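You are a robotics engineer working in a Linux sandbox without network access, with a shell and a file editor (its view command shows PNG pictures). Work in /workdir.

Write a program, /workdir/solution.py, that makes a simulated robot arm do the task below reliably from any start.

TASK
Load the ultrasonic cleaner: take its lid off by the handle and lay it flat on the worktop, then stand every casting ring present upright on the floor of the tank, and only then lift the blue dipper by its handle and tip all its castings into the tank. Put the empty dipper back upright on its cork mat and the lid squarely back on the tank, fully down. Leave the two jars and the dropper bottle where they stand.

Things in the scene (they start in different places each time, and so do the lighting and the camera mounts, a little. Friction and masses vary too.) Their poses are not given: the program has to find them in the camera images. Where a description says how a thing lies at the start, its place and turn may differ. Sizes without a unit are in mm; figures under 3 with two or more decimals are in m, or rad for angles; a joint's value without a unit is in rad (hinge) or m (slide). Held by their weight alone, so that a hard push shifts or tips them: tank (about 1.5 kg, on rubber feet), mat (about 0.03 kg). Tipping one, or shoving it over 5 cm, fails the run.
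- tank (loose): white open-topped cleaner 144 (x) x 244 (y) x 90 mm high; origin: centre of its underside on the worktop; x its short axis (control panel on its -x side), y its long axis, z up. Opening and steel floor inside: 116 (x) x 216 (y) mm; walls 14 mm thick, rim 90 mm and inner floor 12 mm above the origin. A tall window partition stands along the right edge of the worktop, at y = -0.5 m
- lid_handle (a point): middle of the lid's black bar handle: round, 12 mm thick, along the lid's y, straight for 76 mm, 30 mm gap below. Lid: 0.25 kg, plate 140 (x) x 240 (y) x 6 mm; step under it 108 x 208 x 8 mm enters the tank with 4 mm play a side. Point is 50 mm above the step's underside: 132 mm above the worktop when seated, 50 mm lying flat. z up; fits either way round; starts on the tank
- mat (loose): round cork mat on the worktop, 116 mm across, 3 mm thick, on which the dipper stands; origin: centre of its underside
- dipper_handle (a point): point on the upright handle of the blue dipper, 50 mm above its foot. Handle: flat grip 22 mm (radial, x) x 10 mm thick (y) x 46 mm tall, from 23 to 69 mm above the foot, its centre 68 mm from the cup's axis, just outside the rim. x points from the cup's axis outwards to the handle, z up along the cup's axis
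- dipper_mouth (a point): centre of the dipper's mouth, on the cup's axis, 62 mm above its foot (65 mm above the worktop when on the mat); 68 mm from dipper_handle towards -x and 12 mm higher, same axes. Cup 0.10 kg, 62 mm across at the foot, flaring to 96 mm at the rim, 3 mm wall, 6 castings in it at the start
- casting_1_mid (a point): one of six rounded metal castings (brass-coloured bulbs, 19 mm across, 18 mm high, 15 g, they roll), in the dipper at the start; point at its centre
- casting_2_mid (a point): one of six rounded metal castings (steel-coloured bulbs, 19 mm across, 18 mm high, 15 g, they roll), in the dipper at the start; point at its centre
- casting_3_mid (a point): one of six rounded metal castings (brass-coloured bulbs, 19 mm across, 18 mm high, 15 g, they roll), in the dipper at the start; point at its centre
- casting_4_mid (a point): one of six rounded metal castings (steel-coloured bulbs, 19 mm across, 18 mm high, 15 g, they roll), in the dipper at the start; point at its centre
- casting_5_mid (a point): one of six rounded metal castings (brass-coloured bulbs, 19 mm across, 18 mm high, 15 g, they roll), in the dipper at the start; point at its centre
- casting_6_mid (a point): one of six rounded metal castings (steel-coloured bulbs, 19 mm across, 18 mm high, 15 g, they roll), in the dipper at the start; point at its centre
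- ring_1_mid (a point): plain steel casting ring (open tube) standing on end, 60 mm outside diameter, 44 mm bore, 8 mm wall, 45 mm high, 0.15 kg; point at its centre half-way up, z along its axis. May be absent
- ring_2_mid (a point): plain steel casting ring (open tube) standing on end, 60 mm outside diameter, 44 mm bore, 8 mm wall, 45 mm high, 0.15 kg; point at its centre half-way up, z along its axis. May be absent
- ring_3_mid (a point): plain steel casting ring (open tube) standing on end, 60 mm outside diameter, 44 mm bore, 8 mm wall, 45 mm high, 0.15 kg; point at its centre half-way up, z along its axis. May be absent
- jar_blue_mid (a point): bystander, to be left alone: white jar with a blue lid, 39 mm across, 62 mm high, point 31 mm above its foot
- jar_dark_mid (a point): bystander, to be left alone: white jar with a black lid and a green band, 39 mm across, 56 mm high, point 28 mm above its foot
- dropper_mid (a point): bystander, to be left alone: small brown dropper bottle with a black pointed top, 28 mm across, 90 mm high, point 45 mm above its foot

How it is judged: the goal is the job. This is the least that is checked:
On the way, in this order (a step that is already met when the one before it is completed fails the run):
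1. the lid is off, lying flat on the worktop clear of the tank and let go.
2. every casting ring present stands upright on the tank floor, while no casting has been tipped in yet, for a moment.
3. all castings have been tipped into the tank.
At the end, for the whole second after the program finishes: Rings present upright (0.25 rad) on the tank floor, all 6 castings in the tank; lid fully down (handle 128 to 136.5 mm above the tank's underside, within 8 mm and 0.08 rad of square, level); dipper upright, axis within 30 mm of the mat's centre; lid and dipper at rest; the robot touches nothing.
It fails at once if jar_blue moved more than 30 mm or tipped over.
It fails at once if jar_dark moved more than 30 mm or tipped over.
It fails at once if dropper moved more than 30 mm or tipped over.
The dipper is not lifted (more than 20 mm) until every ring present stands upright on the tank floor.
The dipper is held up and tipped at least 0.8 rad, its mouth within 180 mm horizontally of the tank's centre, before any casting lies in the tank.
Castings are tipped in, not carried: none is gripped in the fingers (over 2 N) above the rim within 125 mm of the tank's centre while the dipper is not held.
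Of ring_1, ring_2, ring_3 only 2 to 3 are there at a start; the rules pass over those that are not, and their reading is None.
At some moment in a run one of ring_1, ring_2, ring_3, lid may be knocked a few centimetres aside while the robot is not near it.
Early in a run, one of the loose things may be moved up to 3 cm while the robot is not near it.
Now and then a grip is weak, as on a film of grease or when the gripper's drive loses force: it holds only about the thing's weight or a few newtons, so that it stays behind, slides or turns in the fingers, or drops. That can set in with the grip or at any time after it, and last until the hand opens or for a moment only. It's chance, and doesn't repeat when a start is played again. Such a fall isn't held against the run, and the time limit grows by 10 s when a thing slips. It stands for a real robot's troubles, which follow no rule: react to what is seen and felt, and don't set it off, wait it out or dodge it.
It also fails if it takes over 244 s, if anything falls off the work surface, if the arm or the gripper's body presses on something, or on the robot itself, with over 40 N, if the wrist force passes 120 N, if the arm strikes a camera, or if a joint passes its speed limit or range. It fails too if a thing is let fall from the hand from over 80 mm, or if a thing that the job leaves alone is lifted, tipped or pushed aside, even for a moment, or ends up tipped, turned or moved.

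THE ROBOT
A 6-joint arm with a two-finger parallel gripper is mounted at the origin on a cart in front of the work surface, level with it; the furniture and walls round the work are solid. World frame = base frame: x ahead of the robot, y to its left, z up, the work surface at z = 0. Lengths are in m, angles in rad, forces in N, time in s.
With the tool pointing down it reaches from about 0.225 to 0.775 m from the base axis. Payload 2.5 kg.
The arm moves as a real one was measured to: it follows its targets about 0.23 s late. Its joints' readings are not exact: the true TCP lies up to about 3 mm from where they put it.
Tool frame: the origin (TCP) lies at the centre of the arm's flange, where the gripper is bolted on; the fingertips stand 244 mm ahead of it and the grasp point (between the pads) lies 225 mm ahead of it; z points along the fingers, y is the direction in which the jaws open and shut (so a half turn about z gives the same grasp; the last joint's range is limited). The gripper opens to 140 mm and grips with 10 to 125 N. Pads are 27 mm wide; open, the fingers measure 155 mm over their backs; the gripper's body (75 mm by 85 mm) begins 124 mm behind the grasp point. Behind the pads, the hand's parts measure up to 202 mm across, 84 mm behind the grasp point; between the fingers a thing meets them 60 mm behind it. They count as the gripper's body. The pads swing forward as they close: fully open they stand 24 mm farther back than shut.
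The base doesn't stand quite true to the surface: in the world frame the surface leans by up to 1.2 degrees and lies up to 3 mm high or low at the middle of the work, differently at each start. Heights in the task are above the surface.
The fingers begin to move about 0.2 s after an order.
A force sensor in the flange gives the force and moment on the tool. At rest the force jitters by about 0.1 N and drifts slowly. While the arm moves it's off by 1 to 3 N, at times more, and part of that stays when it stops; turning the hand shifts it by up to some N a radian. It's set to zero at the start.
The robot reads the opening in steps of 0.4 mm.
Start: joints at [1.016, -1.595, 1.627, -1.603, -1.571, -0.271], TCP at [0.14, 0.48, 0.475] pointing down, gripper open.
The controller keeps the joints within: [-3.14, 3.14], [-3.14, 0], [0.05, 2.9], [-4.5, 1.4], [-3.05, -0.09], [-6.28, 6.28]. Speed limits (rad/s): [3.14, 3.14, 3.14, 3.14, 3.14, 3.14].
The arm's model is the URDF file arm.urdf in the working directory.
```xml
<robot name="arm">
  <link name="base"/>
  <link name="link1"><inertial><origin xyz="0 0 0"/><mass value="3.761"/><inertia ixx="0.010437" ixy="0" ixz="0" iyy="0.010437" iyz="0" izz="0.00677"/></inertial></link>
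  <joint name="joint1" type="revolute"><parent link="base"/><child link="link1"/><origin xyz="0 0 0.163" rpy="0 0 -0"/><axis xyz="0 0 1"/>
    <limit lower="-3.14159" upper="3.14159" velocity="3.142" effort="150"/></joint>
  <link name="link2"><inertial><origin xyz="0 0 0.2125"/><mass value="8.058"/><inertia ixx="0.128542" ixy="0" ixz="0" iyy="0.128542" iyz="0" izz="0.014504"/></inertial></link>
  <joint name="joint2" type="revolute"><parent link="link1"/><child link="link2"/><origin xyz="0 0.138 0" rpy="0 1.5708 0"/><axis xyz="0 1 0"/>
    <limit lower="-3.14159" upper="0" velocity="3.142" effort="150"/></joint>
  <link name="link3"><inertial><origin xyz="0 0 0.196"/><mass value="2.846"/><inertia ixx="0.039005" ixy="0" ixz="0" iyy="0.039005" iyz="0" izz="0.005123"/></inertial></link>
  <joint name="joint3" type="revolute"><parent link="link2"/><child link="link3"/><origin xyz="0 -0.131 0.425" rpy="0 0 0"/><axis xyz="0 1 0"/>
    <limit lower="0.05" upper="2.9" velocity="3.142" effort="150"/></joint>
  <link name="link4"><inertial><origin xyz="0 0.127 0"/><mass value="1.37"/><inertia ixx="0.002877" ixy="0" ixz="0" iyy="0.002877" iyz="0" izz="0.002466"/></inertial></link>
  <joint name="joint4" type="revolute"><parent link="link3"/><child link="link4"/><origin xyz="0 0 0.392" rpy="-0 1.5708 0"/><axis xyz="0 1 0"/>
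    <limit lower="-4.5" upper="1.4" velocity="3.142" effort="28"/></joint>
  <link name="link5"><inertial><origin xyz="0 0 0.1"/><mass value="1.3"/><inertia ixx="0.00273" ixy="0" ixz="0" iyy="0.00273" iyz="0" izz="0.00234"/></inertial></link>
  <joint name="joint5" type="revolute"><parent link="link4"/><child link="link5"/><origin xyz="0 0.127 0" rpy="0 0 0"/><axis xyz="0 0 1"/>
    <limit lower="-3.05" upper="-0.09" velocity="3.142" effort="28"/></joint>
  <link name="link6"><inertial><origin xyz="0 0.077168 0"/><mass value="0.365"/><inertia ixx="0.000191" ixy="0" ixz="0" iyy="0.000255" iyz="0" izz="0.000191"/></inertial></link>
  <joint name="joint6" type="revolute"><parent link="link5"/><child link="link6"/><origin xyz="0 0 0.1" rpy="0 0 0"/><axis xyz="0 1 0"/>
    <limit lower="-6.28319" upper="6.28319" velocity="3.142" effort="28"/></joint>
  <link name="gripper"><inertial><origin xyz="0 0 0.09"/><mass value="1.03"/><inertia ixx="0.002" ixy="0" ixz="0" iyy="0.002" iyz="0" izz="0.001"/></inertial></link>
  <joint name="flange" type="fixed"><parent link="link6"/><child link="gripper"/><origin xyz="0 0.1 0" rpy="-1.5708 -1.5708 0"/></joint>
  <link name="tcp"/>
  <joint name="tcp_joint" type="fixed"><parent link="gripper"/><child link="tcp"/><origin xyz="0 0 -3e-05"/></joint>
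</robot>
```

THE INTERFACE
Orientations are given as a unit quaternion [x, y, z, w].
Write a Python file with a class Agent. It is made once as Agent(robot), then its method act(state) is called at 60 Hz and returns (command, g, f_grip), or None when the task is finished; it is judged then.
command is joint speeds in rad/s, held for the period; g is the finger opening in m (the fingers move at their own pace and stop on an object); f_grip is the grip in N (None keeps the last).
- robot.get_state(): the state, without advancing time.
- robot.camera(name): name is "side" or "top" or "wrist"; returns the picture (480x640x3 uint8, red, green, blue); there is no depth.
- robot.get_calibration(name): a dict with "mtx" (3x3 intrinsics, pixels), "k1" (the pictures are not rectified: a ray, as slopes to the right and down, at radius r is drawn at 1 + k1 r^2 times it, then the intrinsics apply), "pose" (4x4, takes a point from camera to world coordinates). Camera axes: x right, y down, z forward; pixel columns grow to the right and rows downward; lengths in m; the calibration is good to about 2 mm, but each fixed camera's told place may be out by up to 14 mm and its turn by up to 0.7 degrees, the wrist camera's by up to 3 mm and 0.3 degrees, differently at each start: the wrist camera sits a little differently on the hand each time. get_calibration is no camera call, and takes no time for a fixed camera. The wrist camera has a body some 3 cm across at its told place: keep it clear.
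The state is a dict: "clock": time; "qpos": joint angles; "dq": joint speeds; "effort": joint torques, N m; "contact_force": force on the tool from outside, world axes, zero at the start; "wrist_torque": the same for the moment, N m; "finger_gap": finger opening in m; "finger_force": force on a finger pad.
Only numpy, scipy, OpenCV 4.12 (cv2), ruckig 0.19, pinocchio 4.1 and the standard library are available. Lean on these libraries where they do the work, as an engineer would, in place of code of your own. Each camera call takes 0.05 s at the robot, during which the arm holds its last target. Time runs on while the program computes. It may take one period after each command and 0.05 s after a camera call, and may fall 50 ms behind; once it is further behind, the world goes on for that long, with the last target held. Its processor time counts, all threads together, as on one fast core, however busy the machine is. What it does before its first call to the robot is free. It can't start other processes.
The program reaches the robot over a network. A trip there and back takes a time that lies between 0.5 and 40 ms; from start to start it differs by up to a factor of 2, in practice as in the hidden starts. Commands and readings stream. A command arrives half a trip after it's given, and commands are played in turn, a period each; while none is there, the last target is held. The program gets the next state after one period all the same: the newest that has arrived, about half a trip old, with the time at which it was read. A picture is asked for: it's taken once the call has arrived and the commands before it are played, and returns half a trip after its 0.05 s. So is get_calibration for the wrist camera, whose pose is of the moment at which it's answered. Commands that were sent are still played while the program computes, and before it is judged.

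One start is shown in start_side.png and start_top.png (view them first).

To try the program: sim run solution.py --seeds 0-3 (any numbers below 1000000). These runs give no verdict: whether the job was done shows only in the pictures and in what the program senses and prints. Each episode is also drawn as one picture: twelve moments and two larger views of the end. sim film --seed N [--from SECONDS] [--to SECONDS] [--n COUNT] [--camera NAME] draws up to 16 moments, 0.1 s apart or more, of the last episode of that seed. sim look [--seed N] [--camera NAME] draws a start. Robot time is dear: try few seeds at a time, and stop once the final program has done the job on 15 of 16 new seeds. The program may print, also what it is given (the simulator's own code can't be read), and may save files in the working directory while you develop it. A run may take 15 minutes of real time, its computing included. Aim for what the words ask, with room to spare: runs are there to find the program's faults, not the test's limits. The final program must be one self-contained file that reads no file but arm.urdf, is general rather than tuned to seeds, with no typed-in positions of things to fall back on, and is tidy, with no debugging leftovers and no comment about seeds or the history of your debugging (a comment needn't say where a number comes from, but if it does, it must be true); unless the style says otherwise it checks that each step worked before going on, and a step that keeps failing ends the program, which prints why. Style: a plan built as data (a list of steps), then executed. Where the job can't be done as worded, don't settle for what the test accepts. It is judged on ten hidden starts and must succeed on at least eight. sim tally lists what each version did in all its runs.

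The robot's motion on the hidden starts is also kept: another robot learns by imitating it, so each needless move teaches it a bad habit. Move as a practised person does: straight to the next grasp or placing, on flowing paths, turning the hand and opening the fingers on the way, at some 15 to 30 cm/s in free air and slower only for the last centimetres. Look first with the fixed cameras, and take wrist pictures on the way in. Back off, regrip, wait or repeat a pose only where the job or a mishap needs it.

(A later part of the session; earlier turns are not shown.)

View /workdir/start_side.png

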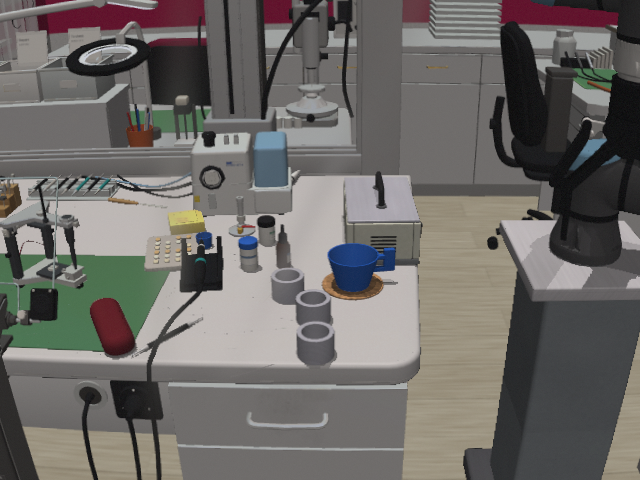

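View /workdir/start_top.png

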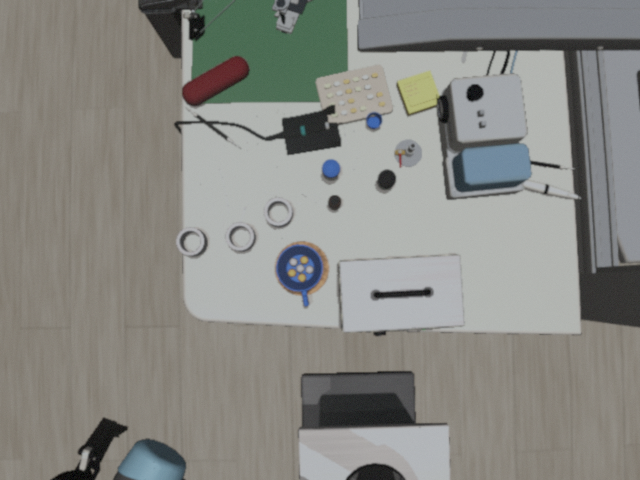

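```bash
cd /workdir; cat > t10.py <<'E'
import pickle,numpy as np,cv2,solution as S,time,sys
np.set_printoptions(precision=1,suppress=True,linewidth=200)
o=[]
for s in (0,1,2,3,4,8):
  d=pickle.load(open(f'data/run{s}.pkl','rb'))
  i,n,p,sup,u=[f for f in d['fits'] if f[0]==2][0];v=S.View(d['pics'][2][1],d['lens'],d['pics'][2][2]);v.usable=u
  T=S.nudged(v.locate(S.lid_model,[p],.014,[.01,.01,.004,.01,.01,.1]).pose,[0,0,-.082,0,0,0])
  ids=sorted({f[0] for f in d['fits'] if f[1]=='tank_model'})
  for i in (ids[0],ids[1],ids[-1]):
    t,im,pose,g=d['pics'][i];v=S.View(im,d['lens'],pose);U=v.edges(S.tank_model,T)[0];U=v.project(U)
    m=cv2.resize(im[40:440,200:450,::-1],None,fx=1.28,fy=1.28,interpolation=cv2.INTER_CUBIC)
    for u in U: cv2.circle(m,(int((u[0]-200)*1.28+.6),int((u[1]-40)*1.28+.6)),0,(0,0,255),-1)
    o.append(m)
cv2.imwrite('m.png',np.vstack([np.hstack(o[i:i+6]) for i in (0,6,12)]))
import cProfile,pstats
v=S.View(d['pics'][2][1],d['lens'],d['pics'][2][2])
cProfile.run("for k in range(10): v.locate(S.lid_model,[S.nudged(p,[0,0,0,0,0,a]) for a in np.linspace(-.35,.35,11)],.056,[.01,.01,.004,.01,.01,.1])",'prof')
pstats.Stats('prof').sort_stats('tottime').print_stats(8)
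E
OMP_NUM_THREADS=1 python t10.py
```

View /workdir/m.png

```text
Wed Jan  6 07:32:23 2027    prof

         72733 function calls in 1.266 seconds

   Ordered by: internal time
   List reduced from 152 to 8 due to restriction <8>

   ncalls  tottime  percall  cumtime  percall filename:lineno(function)
       10    0.761    0.076    0.761    0.076 {bitwise_and}
      470    0.060    0.000    0.060    0.000 {remap}
       10    0.050    0.005    1.095    0.110 /workdir/solution.py:293(search)
       10    0.048    0.005    0.122    0.012 /workdir/solution.py:232(edge_directions)
     1400    0.044    0.000    0.056    0.000 /workdir/solution.py:266(project)
     1290    0.029    0.000    0.029    0.000 {method 'reduce' of 'numpy.ufunc' objects}
       20    0.028    0.001    0.028    0.001 {GaussianBlur}
       90    0.027    0.000    0.052    0.001 /workdir/solution.py:324(edge_offsets)
```

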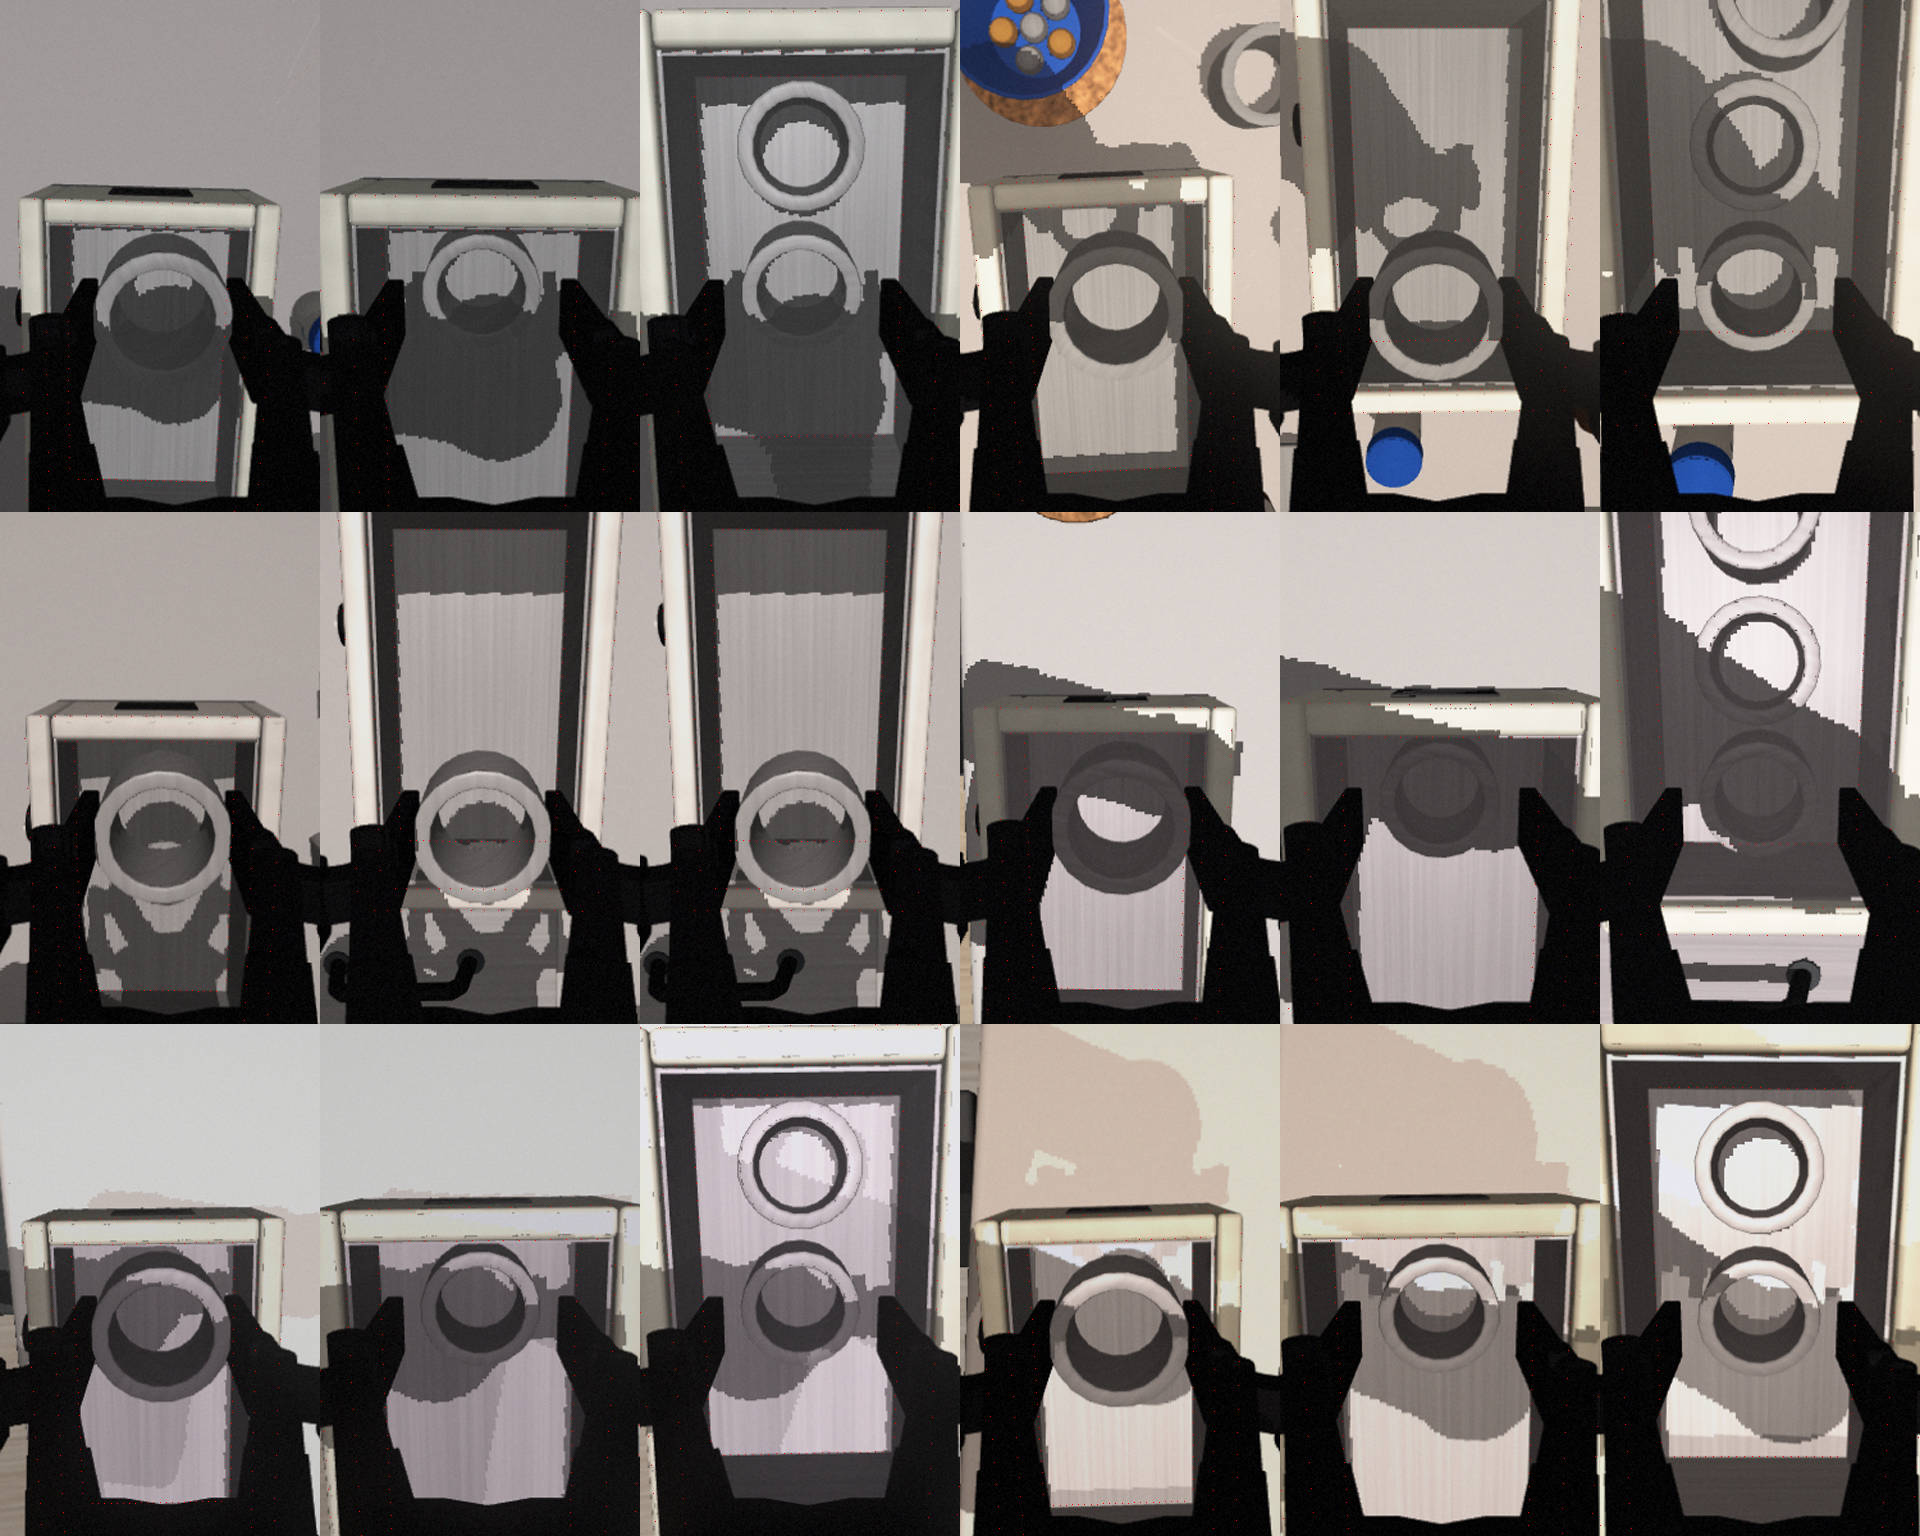

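```bash
cd /workdir; cp solution.py v1.py; python - <<'E'
from ed import *
rep("directions = cv2.bitwise_and(directions, directions, mask=self.usable[window])","directions *= self.usable[window][..., None]")
rep("faint=0.02)","faint=0.016)")
between("# ---- How they are handled","RING_GRASP_HEIGHT","# ---- How they are handled\n")
rep("RING_GRASP_HEIGHT = 0.041\n","RING_GRASP_HEIGHT = 0.041\nLYING_GRASP_HEIGHT = 0.036\n")
rep("ATTEMPTS = 4","ATTEMPTS = 5")
rep("TOUCH_FORCE, BUMP_FORCE = 3.5, 25.0","TOUCH_FORCE, BUMP_FORCE = 3.5, 20.0\nMAX_PITCH = 0.95        # the most the hand leans to level a thing that has turned in the fingers")
rep('''Sighting = namedtuple("Sighting", "pose support")''','''Sighting = namedtuple("Sighting", "pose support")       # support: share of a model's edges that were found
Thing = namedtuple("Thing", "name model hull opening width force")''')
between("def ring_model","def lid_model",'''def ring_model(eye):
    """Holds for a ring that stands, leans or lies."""
    lit = int(eye[2] - RING_HEIGHT > np.hypot(*eye[:2]))
    edges = []
    for z, beyond, shade in ((RING_HEIGHT, eye[2] > RING_HEIGHT, lit), (0.0, eye[2] < 0, 0)):
        if beyond:
            edges += [circle(RING_RADIUS - BEVEL, z, 40, shade), circle(RING_BORE + BEVEL, z, 40, -shade)]
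        else:
            outer, bore = circle(RING_RADIUS, z, 24), circle(RING_BORE, z, 24)
            edges += [outer[outer[:, :2] @ eye[:2] > RING_RADIUS * (RING_RADIUS + 0.01)],
                      bore[np.hypot(*crossing(bore, eye, RING_HEIGHT - z).T) < RING_BORE - 0.002]]
    if not lit:
        spread = np.arccos(min(RING_RADIUS / np.hypot(*eye[:2]), 1.0))
        edges += [line((*side, 0.0), (*side, RING_HEIGHT), 12)
                  for side in RING_RADIUS * direction(np.arctan2(eye[1], eye[0]) + np.array([-spread, spread]))]
    return np.vstack(edges)


''')
between("def cup_hull","# ======================================================================== vision",'''def loops(*circles):
    return np.vstack([circle(radius, z, 16)[:, :3] for radius, z in circles])


LID = Thing("lid", lid_model, np.array([(*corner, z) for half, z in ((LID_STEP, 0.0), (LID_HALF, 0.008))
                                        for corner in rectangle(half)]), 0.055, 0.012, 50.0)
RING = Thing("ring", ring_model, loops((RING_RADIUS, 0.0), (RING_RADIUS, RING_HEIGHT)), 0.086, 0.060, 40.0)
DIPPER = Thing("dipper", dipper_model, loops((0.031, 0.0), (CUP_RADIUS, CUP_HEIGHT)), 0.045, 0.010, 80.0)


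''')
rep('''def apply(pose, points):''','''def turned(pose, angles):
    """The pose turned about the vertical by each of the angles."""
    return [nudged(pose, [0, 0, 0, 0, 0, angle]) for angle in angles]


def apply(pose, points):''')
between("    def lid(self, heights)","        if not sightings",'''    def lid(self):
        """The lid on the tank, by its black bar."""
        sightings, brightness = [], self.grid.picture(self.view, LID_SEAT + LID_BAR).max(2)
        for darkness in (0.4, 0.55, 0.7):
            for centre, length, width, axis in self.shapes(brightness < darkness * self.grey):
                if 0.07 < length < 0.15 and width < 0.045:
                    guess = frame((*centre, LID_SEAT), nearest_turn(axis + np.pi / 2, 0, np.pi))
                    sightings.append(self.view.locate(lid_model, [guess], 0.02, [.01, .01, .003, .003, .003, .1]))
''')
rep("overhead.lid([LID_SEAT])","overhead.lid()")
rep('''    def move_tank(self, tank):
        self.loaded = [tank @ np.linalg.inv(self.tank) @ ring for ring in self.loaded]
        self.tank = tank
''','''    def move_tank(self, tank):
        self.loaded = [tank @ np.linalg.inv(self.tank) @ ring for ring in self.loaded]
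        self.tank = tank

    def tank_shift(self, tank):
        ends = [(0, -0.1, 0), (0, 0.1, 0)]
        return np.linalg.norm((apply(tank, ends) - apply(self.tank, ends))[:, :2], axis=1).max()

    def floor_under(self, xy):
        return self.tank[2, 3] + TANK_FLOOR if self.in_tank(xy) else self.worktop_height(xy)

    def lid_is_laid_aside(self):
        gap = rectangle_distance(apply(self.lid, outline(LID_HALF, 0.0, 20, 0, 0.0)[:, :3])[:, :2], self.tank, TANK_HALF)
        return lean(self.lid) < 0.07 and self.lid[2, 3] < self.worktop_height(self.lid[:2, 3]) + 0.015 and gap.min() > 0.002

    def lid_is_seated(self):
        error = np.linalg.inv(self.tank) @ self.lid
        return (error[2, 3] < LID_SEAT + 0.005 and lean(error) < 0.045 and np.abs(error[:2, 3]).max() < 0.007
                and abs(nearest_turn(heading(error), 0, np.pi)) < 0.05)
''')
rep('''    def in_tank(self, pose):
        return rectangle_distance(pose[:2, 3], self.tank, TANK_INNER) < 0''','''    def in_tank(self, xy):
        return rectangle_distance(xy, self.tank, TANK_INNER) < 0''')
rep('''        distances.append(rectangle_distance(points, self.tank, np.add(TANK_HALF, (0.004, 0))))
''','''        walls = rectangle_distance(points, self.tank, np.add(TANK_HALF, (0.004, 0)))
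        distances.append(np.maximum(walls, -rectangle_distance(points, self.tank, TANK_INNER))
                         if "inside" in ignore else walls)
''')
rep('''        discs += [(ring[:2, 3], RING_RADIUS, RING_HEIGHT) for key, ring in self.rings.items() if key not in ignore]
''','''        discs += [(ring[:2, 3], RING_RADIUS, RING_HEIGHT) for key, ring in self.rings.items() if key not in ignore]
        discs += [(ring[:2, 3], RING_RADIUS, RING_HEIGHT + TANK_FLOOR) for ring in self.loaded]
''')
rep('''the nearest thing that is taller than `above`."""''','''the nearest thing that is taller than `above`.

        `ignore` may hold "lid", "dipper", ring keys, and "inside" to count the tank's inside as free.
        """''')
rep("self.clearance(points, above, [key])",'self.clearance(points, above, [key, "inside"])')
rep('''    def ring_slot(self):''','''    def righting_place(self, key, pitch):
        """A free spot on the worktop and a heading at which a leaning hand can stand the ring up."""
        spots, yaws = self.grid.xy[::4, ::4].reshape(-1, 1, 2), np.radians(np.arange(-90, 181, 15))
        back = -np.sign(pitch) * direction(yaws)
        room = np.min([self.clearance(spots + distance * back, 0.02, [key]) - half_width
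                       for distance, half_width in ((0.0, 0.055), (0.06, 0.07), (0.12, 0.065))], 0)
        wrist = spots + 0.27 * back
        fit = ((np.minimum(self.on_worktop - 0.02, self.off_equipment)[::4, ::4].reshape(-1, 1) > 0.06)
               & (np.abs(np.linalg.norm(wrist, axis=2) - 0.52) < 0.14) & (wrist[..., 1] > -0.25))
        spot, yaw = np.unravel_index((np.minimum(room, 0.04) + fit - 0.003 * np.abs(yaws - EASY_YAW)).argmax(), fit.shape)
        return spots[spot, 0], yaws[yaw]

    def ring_slot(self):''')
i=s.index("class Agent:")
import ed
ed.s=ed.s[:ed.s.index("class Agent:")]+open('/dev/stdin').read() if False else ed.s[:ed.s.index("class Agent:")]
save()
E
cat >> solution.py <<'E'
class Agent:
    """Steps and their parts are generators, which yield once per control period."""

    def __init__(self, robot):
        self.robot, self.arm = robot, Arm()
        self.state = robot.get_state()
        self.arm.start(self.state["qpos"])
        self.opening, self.force = self.state["finger_gap"], LID.force
        self.scene = self.lens = self.mount = None
        self.held = self.in_hand = None     # the Thing in the fingers, and its pose in the tool frame
        self.last_seen = None               # where the step's thing was last known to be
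        self.retrying = self.poured = False
        self.resting_force = np.array(self.state["contact_force"])
        self.job = self.execute()

    def act(self, state):
        self.state = state
        try:
            next(self.job)
        except StopIteration:
            return None
        return self.arm.joint_speeds(), self.opening, self.force

    # ---- the plan

    def make_plan(self):
        scene = self.scene
        rings = sorted(scene.rings, key=lambda key: np.linalg.norm(scene.rings[key][:2, 3] - scene.tank[:2, 3]))
        return [Step("lay the lid on the worktop", self.open_tank, ()),
                *(Step(f"stand ring {n} in the tank", self.load_ring, (key,)) for n, key in enumerate(rings, 1)),
                Step("tip the castings in", self.tip_castings, ()),
                Step("stand the dipper on its mat", self.return_dipper, ()),
                Step("put the lid on the tank", self.close_tank, ())]

    def execute(self):
        if not (yield from self.attempt(Step("survey the worktop", self.survey, ()))):
            return
        for step in self.make_plan():
            if not (yield from self.attempt(step)):
                return
        yield from self.come_to_rest()
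        print("Done.")

    def attempt(self, step):
        for number in range(ATTEMPTS):
            self.retrying = number > 0
            try:
                yield from step.action(*step.args)
                return True
            except Mishap as mishap:
                print(f"{self.state['clock']:.1f} s, {step.title}: {mishap}")
                yield from self.halt()
        print(f"Stopped: could not {step.title} in {ATTEMPTS} attempts.")
        return False

    # ---- steps

    def survey(self):
        self.lens = self.robot.get_calibration("wrist")
        self.mount = self.calibrate_mount(np.linalg.inv(self.flange()) @ np.asarray(self.lens["pose"]))
        top = self.robot.get_calibration("top")
        self.scene = Scene(Overhead(View(self.robot.camera("top"), top, np.asarray(top["pose"]), 0.012)))
        yield

    def open_tank(self):
        if self.retrying and not self.held:
            yield from self.hunt_lid()
            if self.scene.lid_is_laid_aside():
                return
        if not self.held:
            yield from self.pick_lid()
        yield from self.lay_lid_aside()

    def load_ring(self, key):
        scene = self.scene
        if self.held:
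            yield from self.come_to_rest()
            self.check_load(self.look())
        else:
            if self.retrying:
                yield from self.hunt_ring(key)
                if scene.ring_may_stay(key):
                    scene.loaded.append(scene.rings.pop(key))
                    return
            yield from self.pick_ring(key)
        if abs(self.level_pitch()) > 0.3:
            yield from self.stand_ring_up(key)
            yield from self.hunt_ring(key)
            yield from self.pick_ring(key)
        yield from self.place_ring(key)

    def tip_castings(self):
        if self.held:
            yield from self.place_dipper()
        elif self.retrying:
            yield from self.hunt_dipper()
        yield from self.pick_dipper()
        yield from self.pour()

    def return_dipper(self):
        if not self.held:
            yield from self.hunt_dipper()
            if self.scene.dipper_is_on_mat():
                return
            yield from self.pick_dipper()
        yield from self.place_dipper()
        if not self.scene.dipper_is_on_mat():
            raise Mishap("the dipper does not stand on the middle of its mat")

    def close_tank(self):
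        scene = self.scene
        if self.retrying:
            if not self.held:
                yield from self.hunt_lid()
                if scene.lid_is_seated():
                    return
                if lean(scene.lid) > 0.07 or scene.lid[2, 3] > LID_SEAT / 2:
                    yield from self.pick_lid()
            if self.held:
                yield from self.lay_lid_aside()
                yield from self.refind_tank()
        yield from self.pick_lid()
        yield from self.place_lid(nudged(scene.tank, [0, 0, LID_SEAT, 0, 0, 0]), 0.007, 0.006)
        if not scene.lid_is_seated():
            raise Mishap("the lid is not fully down")

    # ---- the lid

    def pick_lid(self):
        scene, arm, first = self.scene, self.arm, not self.scene.heights

        def grasp():
            return apply(scene.lid, (0, 0, LID_BAR)), nearest_turn(heading(scene.lid) + np.pi / 2, EASY_YAW, np.pi)

        bar, yaw = grasp()
        self.last_seen = bar[:2]
        yield from self.set_out(bar[:2], yaw, max(bar[2] + 0.06, self.travel_height(), arm.hand[2] * first), LID)
        if first:
            yield from self.glance_at_things()
        yield from self.until(lambda: arm.swing.time_left < 0.4)
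        arm.lift_to(max(bar[2] + 0.055, self.travel_height() - 0.015))
        yield from self.until(lambda: arm.swing.time_left < 0.1)
        spread = [.01, .01, .006, .015, .015, .1]
        lid = self.sight(LID, self.look().locate(lid_model, turned(scene.lid, np.linspace(-0.36, 0.36, 9)), 0.06, spread))
        if first:
            scene.map_errors.append(lid[:2, 3] - scene.lid[:2, 3])
        scene.lid = lid
        bar, yaw = grasp()
        arm.swing_to(bar[:2], yaw)
        yield from self.until(lambda: arm.swing.time_left < 0.3)
        arm.lift_to(bar[2])
        yield from self.until(lambda: arm.swing.time_left == 0 and arm.lift.time_left < 0.35)
        scene.lid = self.sight(LID, self.look().locate(lid_model, [lid], 0.007, spread))
        if first:
            scene.tank = nudged(scene.lid, [0, 0, -LID_SEAT, 0, 0, 0])
            scene.note_height(scene.tank)
        bar, yaw = grasp()
        arm.swing_to(bar[:2], yaw)
        arm.lift_to(bar[2])
        yield from self.take(LID, scene.lid)
        arm.lift_to(self.carry_height(TALLEST))

    def lay_lid_aside(self):
        spot = yield from self.scene.lid_spot()
        yield from self.place_lid(spot, 0.005, 0.016)
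        if not self.scene.lid_is_laid_aside():
            raise Mishap("the lid does not lie flat and clear of the tank")
        self.scene.note_height(self.scene.lid)

    def place_lid(self, goal, margin, overshoot):
        scene, arm = self.scene, self.arm

        def over_goal():
            askew = heading(flange_pose([0, 0, 0, 0, self.level_pitch()], arm.pivot) @ self.in_hand)
            return self.hand_over(goal[:2, 3], nearest_turn(heading(goal) - askew, EASY_YAW, np.pi))

        xy, yaw, pitch = over_goal()
        high = scene.lid_passes_equipment(self.carried(), goal[:2, 3], yaw - arm.hand[3])
        yield from self.set_out(xy, yaw, self.carry_height(EQUIPMENT_HEIGHT if high else TALLEST), pitch=pitch,
                                early=0.015)
        yield from self.until(lambda: arm.swing.time_left < 0.4)
        self.check_load(self.look())
        arm.swing_to(*over_goal())
        yield from self.until(lambda: arm.swing.time_left < 0.12)
        yield from self.set_down(goal[2, 3], margin, overshoot)
        scene.lid = self.carried()
        yield from self.let_go(LID.opening, max(goal[2, 3] + LID_BAR + 0.07, self.travel_height()), 0.05)
        scene.lid = self.sight(LID, self.look().locate(lid_model, [scene.lid], 0.01, [.005, .005, .006, .04, .04, .03]))

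    def hunt_lid(self):
        """Find the lid after a mishap: flat on the worktop or the tank, or leaning between the two."""
        scene = self.scene
        view = yield from self.look_down_on(self.last_seen)
        lies = [(0.0, 0, 0), (TANK_RIM, 0, 0), (0.075, 0.1, 0), (0.075, -0.1, 0),
                (0.045, 0.4, 0), (0.045, -0.4, 0), (0.045, 0, 0.7), (0.045, 0, -0.7)]
        spread, sightings = [.015, .015, .015, .15, .15, .1], []
        for z, about_x, about_y in lies:
            guess = nudged(scene.standing(self.last_seen, z), [0, 0, 0, about_x, about_y, 0])
            found = view.locate(lid_model, turned(guess, np.radians(np.arange(-90, 90, 9))), 0.09, spread)
            sightings.append(view.locate(lid_model, [found.pose], 0.01, spread))
        scene.lid = self.sight(LID, max(sightings, key=lambda sighting: sighting.support))

    def glance_at_things(self):
        """Look at the rings and the dipper in passing; this also shows the top camera's error."""
        scene = self.scene
        middle = np.mean([pose[:2, 3] for pose in (scene.dipper, *scene.rings.values())], 0)
        yield from self.until(lambda: self.arm.hand[1] < middle[1] - 0.1 or self.arm.swing.time_left < 0.65)
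        view, unseen = self.look(), []
        for pose, model, above in [(scene.dipper, dipper_model, MAT_HEIGHT),
                                   *((ring, ring_model, 0.0) for ring in scene.rings.values())]:
            found = view.locate(model, [pose], 0.039, [.01, .01, .004, .002, .002, .1])
            if found.support > 0.55:
                scene.map_errors.append(found.pose[:2, 3] - pose[:2, 3])
                pose[:] = found.pose
                scene.note_height(pose, above)
            else:
                unseen.append(pose)
            yield from self.pause(2 * DT)
        for pose in unseen:
            pose[:2, 3] += scene.map_error()

    # ---- the rings

    def pick_ring(self, key):
        scene, arm = self.scene, self.arm
        ring = scene.rings[key]
        lying = lean(ring) > np.pi / 4

        def grasp(preferred):
            middle = apply(scene.rings[key], (0, 0, RING_HEIGHT / 2))[:2]
            if lying:
                return middle, nearest_turn(np.arctan2(*scene.rings[key][1::-1, 2]), EASY_YAW, np.pi)
            return middle, scene.ring_grasp_yaw(key, preferred)

        xy, yaw = grasp(heading(scene.tank) + np.pi / 2)
        self.last_seen = xy
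        yield from self.set_out(xy, yaw, self.travel_height(), RING)
        yield from self.until(lambda: arm.swing.time_left < (0.05 if self.retrying else 0.4))
        view, guess = self.look_at_ring(key), ring if lying else frame((*xy, scene.floor_under(xy)))
        ring = self.sight(RING, view.locate(ring_model, [guess], 0.06, [.01, .01, .002, .002, .002, .1]), 0.48)
        scene.rings[key] = ring
        if lying or np.linalg.norm(ring[:2, 3] - xy) > 0.008:
            xy, yaw = grasp(yaw)
        else:
            xy = ring[:2, 3]
        if scene.in_tank(xy):
            self.opening = RING_RELEASE_GAP
        arm.swing_to(xy, yaw)
        yield from self.until(lambda: arm.swing.time_left < 0.25)
        arm.lift_to(scene.floor_under(xy) + (LYING_GRASP_HEIGHT if lying else RING_GRASP_HEIGHT))
        yield from self.take(RING, ring)

    def place_ring(self, key):
        scene, arm = self.scene, self.arm

        def over_slot():
            return self.hand_over(apply(scene.tank, scene.ring_slot())[:2], heading(scene.tank) + np.pi / 2)

        xy, yaw, pitch = over_slot()
        yield from self.set_out(xy, yaw, self.carry_height(TANK_RIM), pitch=pitch, ignore=[key])
        yield from self.until(lambda: arm.swing.time_left < 0.1)
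        view = self.look_past_load()
        if abs(self.level_pitch()) > 0.3:
            raise Mishap("the ring has turned in the fingers")
        tank = self.find_tank(view)
        if tank.support < 0.45 or scene.tank_shift(tank.pose) > 0.005:
            view = yield from self.refind_tank()
        for ring in scene.loaded:
            found = view.locate(ring_model, [ring], 0.035, [.01, .01, .001, .002, .002, .001])
            if found.support > 0.55 and scene.in_tank(found.pose[:2, 3]):
                ring[:] = found.pose
        arm.swing_to(*over_slot())
        yield from self.until(lambda: arm.swing.time_left < 0.25)
        floor = scene.tank[2, 3] + TANK_FLOOR
        yield from self.set_down(floor, 0.005, 0.006)
        placed = frame((*self.carried()[:2, 3], floor))
        yield from self.let_go(RING_RELEASE_GAP, self.travel_height(), 0.02)
        ring = self.look_at_ring(key).locate(ring_model, [placed], 0.014, [.01, .01, .004, .02, .02, .001])
        if lean(self.sight(RING, ring)) > 0.15 or abs(ring.pose[2, 3] - floor) > 0.008:
            raise Mishap("the ring does not stand on the tank's floor")
        del scene.rings[key]
        scene.loaded.append(ring.pose)

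    def stand_ring_up(self, key):
        """Stand a ring that is askew in the fingers on the worktop, by leaning the hand."""
        spot, yaw = self.scene.righting_place(key, self.level_pitch())
        yield from self.set_out(spot, yaw, self.carry_height(TALLEST) + 0.01)
        yield from self.come_to_rest()
        self.arm.swing_to(*self.hand_over(spot, yaw))
        yield from self.until(lambda: self.arm.swing.time_left == 0)
        yield from self.set_down(self.scene.worktop_height(spot), 0.008, 0.008)
        yield from self.let_go(RING.opening, self.travel_height(), 0.0)

    def hunt_ring(self, key):
        """Find a ring after a mishap, standing or lying, on the worktop or in the tank."""
        scene = self.scene
        yield from self.look_down_on(self.last_seen)
        view, sightings = self.look_at_ring(key), []
        lying = nudged(frame((-RING_HEIGHT / 2, 0, RING_RADIUS)), [0, 0, 0, 0, np.pi / 2, 0])
        spread = [.01, .01, .003, .002, .002, .1]
        for z, lies in product((0.0, TANK_FLOOR), ([np.eye(4)], turned(lying, np.radians(np.arange(0, 180, 12))))):
            guesses = [scene.standing(self.last_seen, z) @ lie for lie in lies]
            found = view.locate(ring_model, guesses, 0.14, spread, keep=6)
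            found = view.locate(ring_model, [found.pose], 0.007, spread)
            if scene.in_tank(apply(found.pose, (0, 0, RING_HEIGHT / 2))[:2]) == (z > 0):
                sightings.append(found)
        best = max(sightings, key=lambda sighting: sighting.support, default=Sighting(None, 0.0))
        scene.rings[key] = self.sight(RING, best, 0.48)

    def look_at_ring(self, key):
        """A wrist picture with the other rings blanked out."""
        view = self.look()
        for other in (*self.scene.loaded, *(ring for k, ring in self.scene.rings.items() if k != key)):
            view.hide(apply(other, loops((RING_BORE, RING_HEIGHT))))
        return view

    # ---- the tank

    def find_tank(self, view):
        tank, spread = self.scene.tank, [.005, .005, .0005, .001, .001, .03]
        stayed = view.fit(tank_model, tank, spread, (3, 2.5))
        moved = view.locate(tank_model, turned(tank, np.linspace(-0.12, 0.12, 5)), 0.039, spread, keep=4)
        return moved if moved.support > stayed.support + 0.03 else stayed

    def refind_tank(self):
        """Measure the tank from over its middle, where both its ends show."""
        scene, arm = self.scene, self.arm
        yield from self.set_out(scene.tank[:2, 3], heading(scene.tank) + np.pi / 2, max(arm.hand[2], 0.16))
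        yield from self.come_to_rest()
        view = self.look_past_load() if self.held else self.look()
        tank = self.find_tank(view)
        if tank.support < 0.45:
            raise Mishap("the tank is not where it was expected")
        if scene.tank_shift(tank.pose) > 0.0025:
            scene.move_tank(tank.pose)
        return view

    # ---- the dipper

    def pick_dipper(self):
        scene, arm = self.scene, self.arm
        guess = scene.standing(scene.dipper[:2, 3], MAT_HEIGHT, heading(scene.dipper))
        self.last_seen = guess[:2, 3]

        def head_for(dipper):
            handle = apply(dipper, DIPPER_GRASP)
            arm.swing_to(handle[:2], heading(dipper), DIPPER_LEAN)
            return handle[2]

        yield from self.set_out(apply(guess, DIPPER_GRASP)[:2], heading(guess), self.travel_height(), DIPPER, DIPPER_LEAN)
        yield from self.until(lambda: arm.swing.time_left < 0.35)
        view, spread = self.look(), [.01, .01, .004, .005, .005, .1]
        dipper = self.sight(DIPPER, view.locate(dipper_model, turned(guess, np.linspace(-0.3, 0.3, 9)), 0.045, spread))
        height = head_for(dipper)
        yield from self.pause(2 * DT)
        if not self.retrying:
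            view.hide(apply(dipper, DIPPER.hull))
            scene.mat = frame(dipper[:3, 3] - (0, 0, MAT_HEIGHT))
            mat = view.locate(mat_model, [scene.mat], 0.035, [.01, .01, .001, .001, .001, .001])
            scene.mat = mat.pose if mat.support > 0.5 else scene.mat
        yield from self.until(lambda: arm.swing.time_left < 0.15)
        arm.lift_to(height)
        yield from self.until(lambda: arm.lift.time_left < 0.42)
        scene.dipper = self.sight(DIPPER, self.look().locate(dipper_model, turned(dipper, (-0.06, 0, 0.06)), 0.004, spread))
        arm.lift_to(head_for(scene.dipper))
        yield from self.take(DIPPER, scene.dipper)
        arm.set_pivot(apply(self.in_hand, CUP_MIDDLE))

    def pour(self):
        scene, arm = self.scene, self.arm
        over_tank = apply(scene.tank, (0, -0.035, 0))[:2] - 0.04 * direction(POUR_HEADING)
        height, off_mat = scene.tank[2, 3] + CUP_CARRY_HEIGHT, arm.hand[2] + 0.022
        arm.lift_to(height, 0.08)
        yield from self.until(lambda: arm.hand[2] > off_mat)
        self.check_dipper()
        yield from self.set_out(over_tank, POUR_HEADING, height, pitch=DIPPER_LEAN - 0.6, ignore=["dipper"])
        yield from self.until(lambda: arm.swing.time_left < 0.4)
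        self.check_dipper()
        for tilt in POUR_TILTS:
            arm.swing_to(over_tank, POUR_HEADING, DIPPER_LEAN - tilt)
            yield from self.until(lambda: arm.swing.time_left == 0)
            yield from self.pause(0.25)
            view = self.look()
            self.check_load(view)
            if self.cup_is_empty(view):
                return
            self.check_dipper()
        raise Mishap("castings are left in the dipper")

    def check_dipper(self):
        self.check_load(self.look())
        if abs(self.level_pitch() - DIPPER_LEAN) > 0.14 or np.linalg.norm(apply(self.in_hand, CUP_MIDDLE) - self.arm.pivot) > 0.01:
            raise Mishap("the dipper has slid or turned in the fingers")

    def cup_is_empty(self, view):
        """Whether all that shows through the dipper's mouth is blue."""
        mouth = np.zeros_like(view.usable)
        rim = view.project(apply(self.carried(view.flange), loops((CUP_RADIUS - 0.007, CUP_HEIGHT))))
        cv2.fillConvexPoly(mouth, np.rint(rim).astype(np.int32), 1)
        colours = view.image[(mouth & view.usable) > 0].astype(int)
        return (colours[:, 0] > 0.8 * colours[:, 2] + 4).sum() < 100

    def place_dipper(self):
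        scene, arm = self.scene, self.arm
        mat, yaw = scene.mat[:3, 3], arm.hand[3]
        if self.retrying:
            self.check_load(self.look())
            arm.set_pivot(apply(self.in_hand, CUP_MIDDLE))
        if np.linalg.norm(self.carried()[:2, 3] - mat[:2]) > 0.035:
            yaw = scene.dipper_return_yaw()
            yield from self.set_out(mat[:2], yaw, scene.tank[2, 3] + CUP_CARRY_HEIGHT, pitch=self.level_pitch())
            yield from self.until(lambda: arm.swing.time_left < 0.5)
            self.check_load(self.look())
        arm.swing_to(*self.hand_over(mat[:2], yaw))
        yield from self.until(lambda: arm.swing.time_left < 0.3)
        yield from self.set_down(mat[2] + MAT_HEIGHT, 0.004, 0.006)
        placed = frame((*self.carried()[:2, 3], mat[2] + MAT_HEIGHT), yaw)
        yield from self.let_go(DIPPER.opening, self.travel_height(), 0.035)
        scene.dipper = self.sight(DIPPER, self.look().locate(dipper_model, [placed], 0.02, [.01, .01, .004, .05, .05, .1]))

    def hunt_dipper(self):
        view = yield from self.look_down_on(self.last_seen)
        guesses = turned(self.scene.standing(self.last_seen, MAT_HEIGHT), np.radians(np.arange(-180, 180, 5)))
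        spread = [.01, .01, .004, .01, .01, .1]
        found = view.locate(dipper_model, guesses[::6], 0.12, spread)
        found = view.locate(dipper_model, turned(found.pose, np.radians(np.arange(-180, 180, 3))), 0.004, spread, keep=6)
        self.scene.dipper = self.sight(DIPPER, found, 0.6)

    # ---- seeing

    def flange(self):
        return self.arm.flange(self.state["qpos"])

    def calibrate_mount(self, told):
        """The wrist camera's pose on the flange, corrected by where it sees the fingers."""
        view = View(self.robot.camera("wrist"), self.lens, np.eye(4), 0.15)
        fingers = finger_edges(self.state["finger_gap"])
        fingers = np.hstack([apply(np.linalg.inv(told), fingers[:, :3]), fingers[:, 3:6] @ told[:3, :3], fingers[:, 6:]])
        fits = [view.fit(lambda eye: fingers, frame((x, y, 0)), [0.002] * 3 + [0.003] * 3)
                for x, y in product((-0.002, 0.002), repeat=2)]
        best = max(fits, key=lambda sighting: sighting.support)
        return told @ np.linalg.inv(best.pose) if best.support > 0.5 else told

    def look(self):
        """A wrist picture, placed by the joint readings before and after it."""
        before, image = self.state, self.robot.camera("wrist")
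        after = self.state = self.robot.get_state()
        share = np.clip(1 - CAMERA_TIME / max(after["clock"] - before["clock"], DT), 0, 1)
        flange = self.arm.flange((1 - share) * np.asarray(before["qpos"]) + share * np.asarray(after["qpos"]))
        view = View(image, self.lens, flange @ self.mount, flange=flange)
        for hull in hand_hulls(after["finger_gap"]):
            view.hide(apply(flange, hull))
        return view

    def look_past_load(self):
        view = self.look()
        self.check_load(view)
        view.hide(apply(self.carried(view.flange), self.held.hull))
        return view

    def look_down_on(self, xy):
        """Take the empty hand up to where the camera has a wide view round the place."""
        yaw = np.clip(self.arm.hand[3], 0.0, np.pi / 2)
        place = xy - 0.05 * direction(yaw)
        place = np.maximum(place, (0.3, PARTITION + 0.1)) * min(1.0, 0.7 / np.linalg.norm(place))
        yield from self.set_out(place, yaw, 0.23, LID, early=0.07)
        yield from self.come_to_rest()
        return self.look()

    @staticmethod
    def sight(thing, sighting, least=0.4):
        if sighting.support < least:
            raise Mishap(f"the {thing.name} is not where it was expected")
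        return sighting.pose

    def carried(self, flange=None):
        """The pose of the thing in the hand."""
        return (self.flange() if flange is None else flange) @ self.in_hand

    def check_load(self, view):
        """Measure how the thing lies in the hand; it may have slid out along the pads or turned between them."""
        model, spread = self.held.model, [.004, .004, .004, .06, .06, .03]
        found = view.fit(model, self.carried(view.flange), spread)
        if found.support < 0.55:
            to_pads = frame(-GRASP_POINT) @ self.in_hand
            slips = [view.flange @ nudged(frame(GRASP_POINT), [0, 0, slide, 0, turn, 0]) @ to_pads
                     for slide, turn in product((0.0, 0.008, 0.016), np.linspace(-1.5, 1.5, 31))]
            slipped = view.locate(model, slips, 0.007, spread, keep=5)
            found = slipped if slipped.support > found.support + 0.05 else found
        self.in_hand = np.linalg.inv(view.flange) @ self.sight(self.held, found, 0.35)

    # ---- moving

    def until(self, done, bump=BUMP_FORCE):
        """Go on until done() holds, watching for a lost load and for bumps."""
        while not done():
            yield
            if self.held:
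                if self.state["finger_gap"] < self.held.width - 0.008:
                    name, self.held, self.opening = self.held.name, None, self.held.opening
                    raise Mishap(f"the {name} slipped from the fingers")
                self.last_seen = self.carried()[:2, 3]
            force = np.asarray(self.state["contact_force"])
            if np.linalg.norm(force - self.resting_force) > bump:
                raise Mishap("the hand bumped into something")
            self.resting_force += 0.05 * (force - self.resting_force)

    def pause(self, seconds):
        end = self.state["clock"] + seconds
        yield from self.until(lambda: self.state["clock"] >= end - 1e-3)

    def come_to_rest(self):
        while self.arm.swing.time_left > 0 or self.arm.lift.time_left > 0:
            yield
        for _ in range(round(SETTLE_TIME / DT)):
            yield

    def halt(self):
        self.arm.swing.brake()
        self.arm.lift.brake()
        yield from self.come_to_rest()
        self.resting_force = np.array(self.state["contact_force"])
        if not self.held:
            self.arm.set_pivot(GRASP_POINT)

    def travel_height(self):
        """The height at which the empty hand passes over everything."""
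        return self.scene.tank[2, 3] + TALLEST + 0.048

    def load_depth(self, pitch):
        """How far the held thing's lowest point is below the hand, at a pitch of the hand."""
        return -apply(flange_pose([0, 0, 0, 0, pitch], self.arm.pivot) @ self.in_hand, self.held.hull)[:, 2].min()

    def carry_height(self, obstacles):
        return self.scene.tank[2, 3] + obstacles + 0.024 + self.load_depth(self.arm.hand[4])

    def level_pitch(self):
        """The pitch of the hand at which the held thing is upright, as far as the hand may lean."""
        pitch = np.arctan2(self.in_hand[0, 2], -self.in_hand[2, 2])
        return np.clip(pitch, -MAX_PITCH, MAX_PITCH) if abs(pitch) > 0.06 else 0.0

    def hand_over(self, xy, yaw):
        """The place, yaw and pitch of the hand that bring the held thing upright over a place."""
        pitch = self.level_pitch()
        offset = (flange_pose([0, 0, 0, yaw, pitch], self.arm.pivot) @ self.in_hand)[:2, 3]
        return xy - offset, yaw, pitch

    def set_out(self, xy, yaw, height, fetching=None, pitch=0.0, early=0.02, ignore=None):
        """Rise to the height, swing off as soon as the things round about allow, and open the fingers on the way."""
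        arm = self.arm
        arm.lift_to(height)
        if ignore is not None:
            ahead = arm.hand[:2] + 0.03 * (xy - arm.hand[:2]) / (np.linalg.norm(xy - arm.hand[:2]) + 1e-6)
            if self.scene.clearance(np.array([arm.hand[:2], ahead]), 0.02, ignore).min() > 0.09:
                early = 0.075
        yield from self.until(lambda: arm.hand[2] > height - early - 1e-4)
        arm.swing_to(xy, yaw, pitch)
        if fetching:
            yield from self.until(lambda: arm.hand[1] > PARTITION + 0.1 or arm.swing.time_left < 0.5)
            self.opening = fetching.opening

    def take(self, thing, pose):
        """Close the fingers as the hand arrives, and check that they hold the thing firmly."""
        arm, self.last_seen = self.arm, pose[:2, 3]
        yield from self.until(lambda: max(arm.swing.time_left, arm.lift.time_left) < 0.12)
        opening, self.opening, self.force = self.opening, 0.0, thing.force
        deadline = self.state["clock"] + 1.0

        def firm():
            return self.state["finger_force"] > 0.7 * thing.force

        yield from self.until(lambda: firm() or self.state["clock"] > deadline, 4 * BUMP_FORCE)
        yield from self.pause(2 * DT, 4 * BUMP_FORCE)
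        if not firm() or not -0.007 < self.state["finger_gap"] - thing.width < 0.005:
            self.opening = opening
            yield from self.pause(0.4, np.inf)
            raise Mishap(f"the fingers did not close firmly on the {thing.name}")
        self.held, self.in_hand = thing, np.linalg.inv(self.flange()) @ pose
        self.in_hand[1, 3] = 0.0

    def set_down(self, level, margin, overshoot):
        """Lower the load to within `margin` of the level, then slowly until it touches or is `overshoot` past it."""
        arm, pushes = self.arm, []

        def touching(force):
            pushes.append(self.state["contact_force"][2])
            return len(pushes) > 8 and pushes[-1] - np.median(pushes[-24:-4]) > force

        touchdown = level + self.load_depth(arm.swing.now.target_position[3])
        if arm.hand[2] > touchdown + margin + 0.003:
            arm.lift_to(touchdown + margin, end_speed=-TOUCH_SPEED)
            yield from self.until(lambda: touching(2 * TOUCH_FORCE) or arm.lift.time_left <= DT, 3 * BUMP_FORCE)
        if not 0 < arm.lift.time_left - DT < np.inf:
            arm.lift_to(touchdown - overshoot, TOUCH_SPEED)
            yield from self.until(lambda: touching(TOUCH_FORCE) or arm.lift.time_left == 0, 3 * BUMP_FORCE)
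        arm.lift.restart([apply(self.flange(), arm.pivot)[2]])
        if arm.hand[2] > touchdown + 0.022:
            raise Mishap(f"the {self.held.name} met something on the way down")

    def let_go(self, opening, height, early):
        """Open the fingers and rise, until the hand is within `early` of the height."""
        arm, width = self.arm, self.held.width
        self.held, self.opening = None, opening
        deadline = self.state["clock"] + 1.0
        yield from self.until(lambda: self.state["finger_gap"] > width + 0.003 or self.state["clock"] > deadline, np.inf)
        yield from self.until(lambda: arm.swing.time_left == 0)
        arm.set_pivot(GRASP_POINT)
        arm.lift_to(height)
        yield from self.until(lambda: arm.hand[2] > height - early - 1e-4)
E
python - <<'E'
from ed import *
rep('''    def pause(self, seconds):''','''    def pause(self, seconds, bump=BUMP_FORCE):''')
rep('''>= end - 1e-3)''','''>= end - 1e-3, bump)''')
rep("self.retrying = self.poured = False","self.retrying = False")
rep('''    """A picture, with the camera's lens and pose."""

    def __init__(self, image, calibration, pose, faint=0.016):
        self.image, self.pose, self.faint = image, pose, faint''','''    """A picture, with the camera's lens and pose and, for the wrist camera, the flange's pose."""

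    def __init__(self, image, calibration, pose, faint=0.016, flange=None):
        self.image, self.pose, self.faint, self.flange = image, pose, faint, flange''')
between("    def lid_passes_equipment","    def ring_grasp_yaw",'''    def lid_passes_equipment(self, lid, goal, turn):
        """Whether the lid, carried straight to the goal while it turns, comes near built-in equipment."""
        swept = np.vstack([apply(nudged(lid, [*(s * (goal - lid[:2, 3])), 0, 0, 0, s * turn]), LID.hull)
                           for s in np.linspace(0.1, 0.9, 9)])
        area = np.float32(CLEAR_AREA)
        return any(cv2.pointPolygonTest(area, (x, y), True) < 0.005 for x, y, _ in swept if y > PARTITION + 0.02)

    def dipper_is_on_mat(self):
        return lean(self.dipper) < 0.15 and np.linalg.norm(self.dipper[:2, 3] - self.mat[:2, 3]) < 0.02

    def dipper_return_yaw(self):
        """The heading nearest that of the pour at which handle and hand have room beside the mat."""
        yaws = np.radians(np.arange(-70, 71, 10))
        behind = self.mat[:2, 3] - np.array([0.07, 0.10])[:, None, None] * direction(yaws)
        room = self.clearance(behind, 0.02, ["dipper"]).min(0)
        return yaws[np.argmax(np.minimum(room, 0.06) - 0.01 * np.abs(yaws - POUR_HEADING))]

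    def ring_may_stay(self, key):
        """Whether a dropped ring stands in the tank and leaves room for the rings still to come."""
        ring = self.rings[key]
        if lean(ring) > 0.15 or not self.in_tank(ring[:2, 3]):
            return False
        loaded = [*self.loaded, ring]
        try:
            for _ in range(len(self.rings) - 1):
                loaded.append(self.tank @ frame(self.ring_slot(loaded)))
        except Mishap:
            return False
        return True

''')
rep("def ring_slot(self):","def ring_slot(self, loaded):")
rep('''        for ring in self.loaded:
            centre = apply''','''        for ring in loaded:
            centre = apply''')
rep("scene.ring_slot())","scene.ring_slot(scene.loaded))")
rep("np.minimum(room - RING_RADIUS, 0.009)","np.minimum(room - RING_RADIUS, 0.008)")
rep("guesses = turned(self.scene.standing(self.last_seen, MAT_HEIGHT), np.radians(np.arange(-180, 180, 5)))","guesses = turned(self.scene.standing(self.last_seen, MAT_HEIGHT), np.radians(np.arange(-180, 180, 30)))")
rep("guesses[::6]","guesses")
rep("turned(lying, np.radians(np.arange(0, 180, 12)))","[frame((0, 0, 0), yaw) @ lying for yaw in yaws]")
rep("        spread = [.01, .01, .003, .002, .002, .1]\n","        spread, yaws = [.01, .01, .003, .002, .002, .1], np.radians(np.arange(0, 180, 12))\n")
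save()
E
python - <<'E'
s=open('wrap.py').read()
s=s.replace("1e3*(s.carried()[2,3]-level)","1e3*(apply(s.carried(),s.held.hull)[:,2].min()-level)")
open('wrap.py','w').write(s)
s=open('t6.py').read()
E
sed -i 's/round(min(f\[3\] for f in d\[.fits.\] if f\[1\]==n and f\[0\]>0),2)/round(float(min(f[3] for f in d["fits"] if f[1]==n and f[0]>0)),2)/' ff.py
sh go.sh 2-2; sh go.sh 5-7;  python ff.py 2 5 6 7
```

```text
seed 2: ran (43.13 s, 0.78 s of it while the program computed)
  peaks (forces smoothed over 0.04 s; joint_speed as a share of its limit): {'wrist_N': 13.15, 'joint_speed': 0.7}
  printed:
    Done.
    tag ae3bc2
seed 2 drawn, picture: /workdir/pics/film_62_2.png
1 run
seed 5: ran (51.19 s, 0.52 s of it while the program computed)
  peaks (forces smoothed over 0.04 s; joint_speed as a share of its limit): {'wrist_N': 18.56, 'joint_speed': 0.46}
  printed:
    Done.
    tag aa00cb
seed 6: ran (56.66 s, 0.81 s of it while the program computed)
  peaks (forces smoothed over 0.04 s; joint_speed as a share of its limit): {'wrist_N': 16.77, 'joint_speed': 0.5}
  printed:
    12.0 s, stand ring 1 in the tank: the ring slipped from the fingers
    Done.
    tag c8eead
seed 7: ran (49.87 s, 0.77 s of it while the program computed)
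  peaks (forces smoothed over 0.04 s; joint_speed as a share of its limit): {'wrist_N': 17.94, 'joint_speed': 0.67}
  printed:
    Done.
    tag f2aa50
seed 5 drawn, picture: /workdir/pics/film_65_5.png
seed 6 drawn, picture: /workdir/pics/film_65_6.png
seed 7 drawn, picture: /workdir/pics/film_65_7.png
3 run
2 4.9: f 49-50 g 9.6-9.6 | 11.8: f 40-41 g 57.5-57.5 | 17.7: f 39-45 g 56.7-58.3 | 24.8: f 78-83 g 7.6-7.6 | 36.6: f 49-50 g 9.6-9.6
   touch ['-2.5', '2.0', '0.8', '2.3', '-2.7'] minsup {'dipper_model': 0.7, 'lid_model': 0.72, 'mat_model': 0.89, 'ring_model': 0.73, 'tank_model': 0.67}
5 4.4: f 49-50 g 9.2-9.2 | 11.6: f 40-41 g 58.7-58.7 | 17.4: f 41-41 g 57.5-57.5 | 24.4: f 41-41 g 58.3-58.3 | 32.4: f 78-83 g 7.6-7.6 | 45.1: f 49-50 g 9.6-9.6
   touch ['-4.2', '1.3', '0.2', '-1.2', '-0.4', '-1.7'] minsup {'dipper_model': 0.82, 'lid_model': 0.75, 'mat_model': 0.91, 'ring_model': 0.71, 'tank_model': 0.58}
6 4.4: f 49-50 g 9.2-9.2 | 11.6: f 1-41 g 55.1-58.7 | 15.8: f 41-42 g 56.7-56.7 | 21.5: f 41-41 g 56.7-56.7 | 28.4: f 42-42 g 56.7-56.7 | 37.6: f 27-84 g 7.6-9.2 | 50.6: f 49-49 g 9.6-9.6
   touch ['-4.9', '0.2', '0.3', '-0.3', '1.1', '-2.3'] minsup {'dipper_model': 0.87, 'lid_model': 0.85, 'mat_model': 0.93, 'ring_model': 0.51, 'tank_model': 0.49}
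7 4.2: f 49-50 g 9.2-9.2 | 11.1: f 40-41 g 58.7-58.7 | 17.2: f 41-41 g 57.1-57.1 | 24.2: f 42-42 g 56.7-56.7 | 31.6: f 9-82 g 7.2-9.6 | 43.9: f 49-49 g 9.6-9.6
   touch ['-4.3', '0.3', '-0.1', '-1.9', '1.5', '-4.1'] minsup {'dipper_model': 0.7, 'lid_model': 0.75, 'mat_model': 0.96, 'ring_model': 0.67, 'tank_model': 0.58}
```

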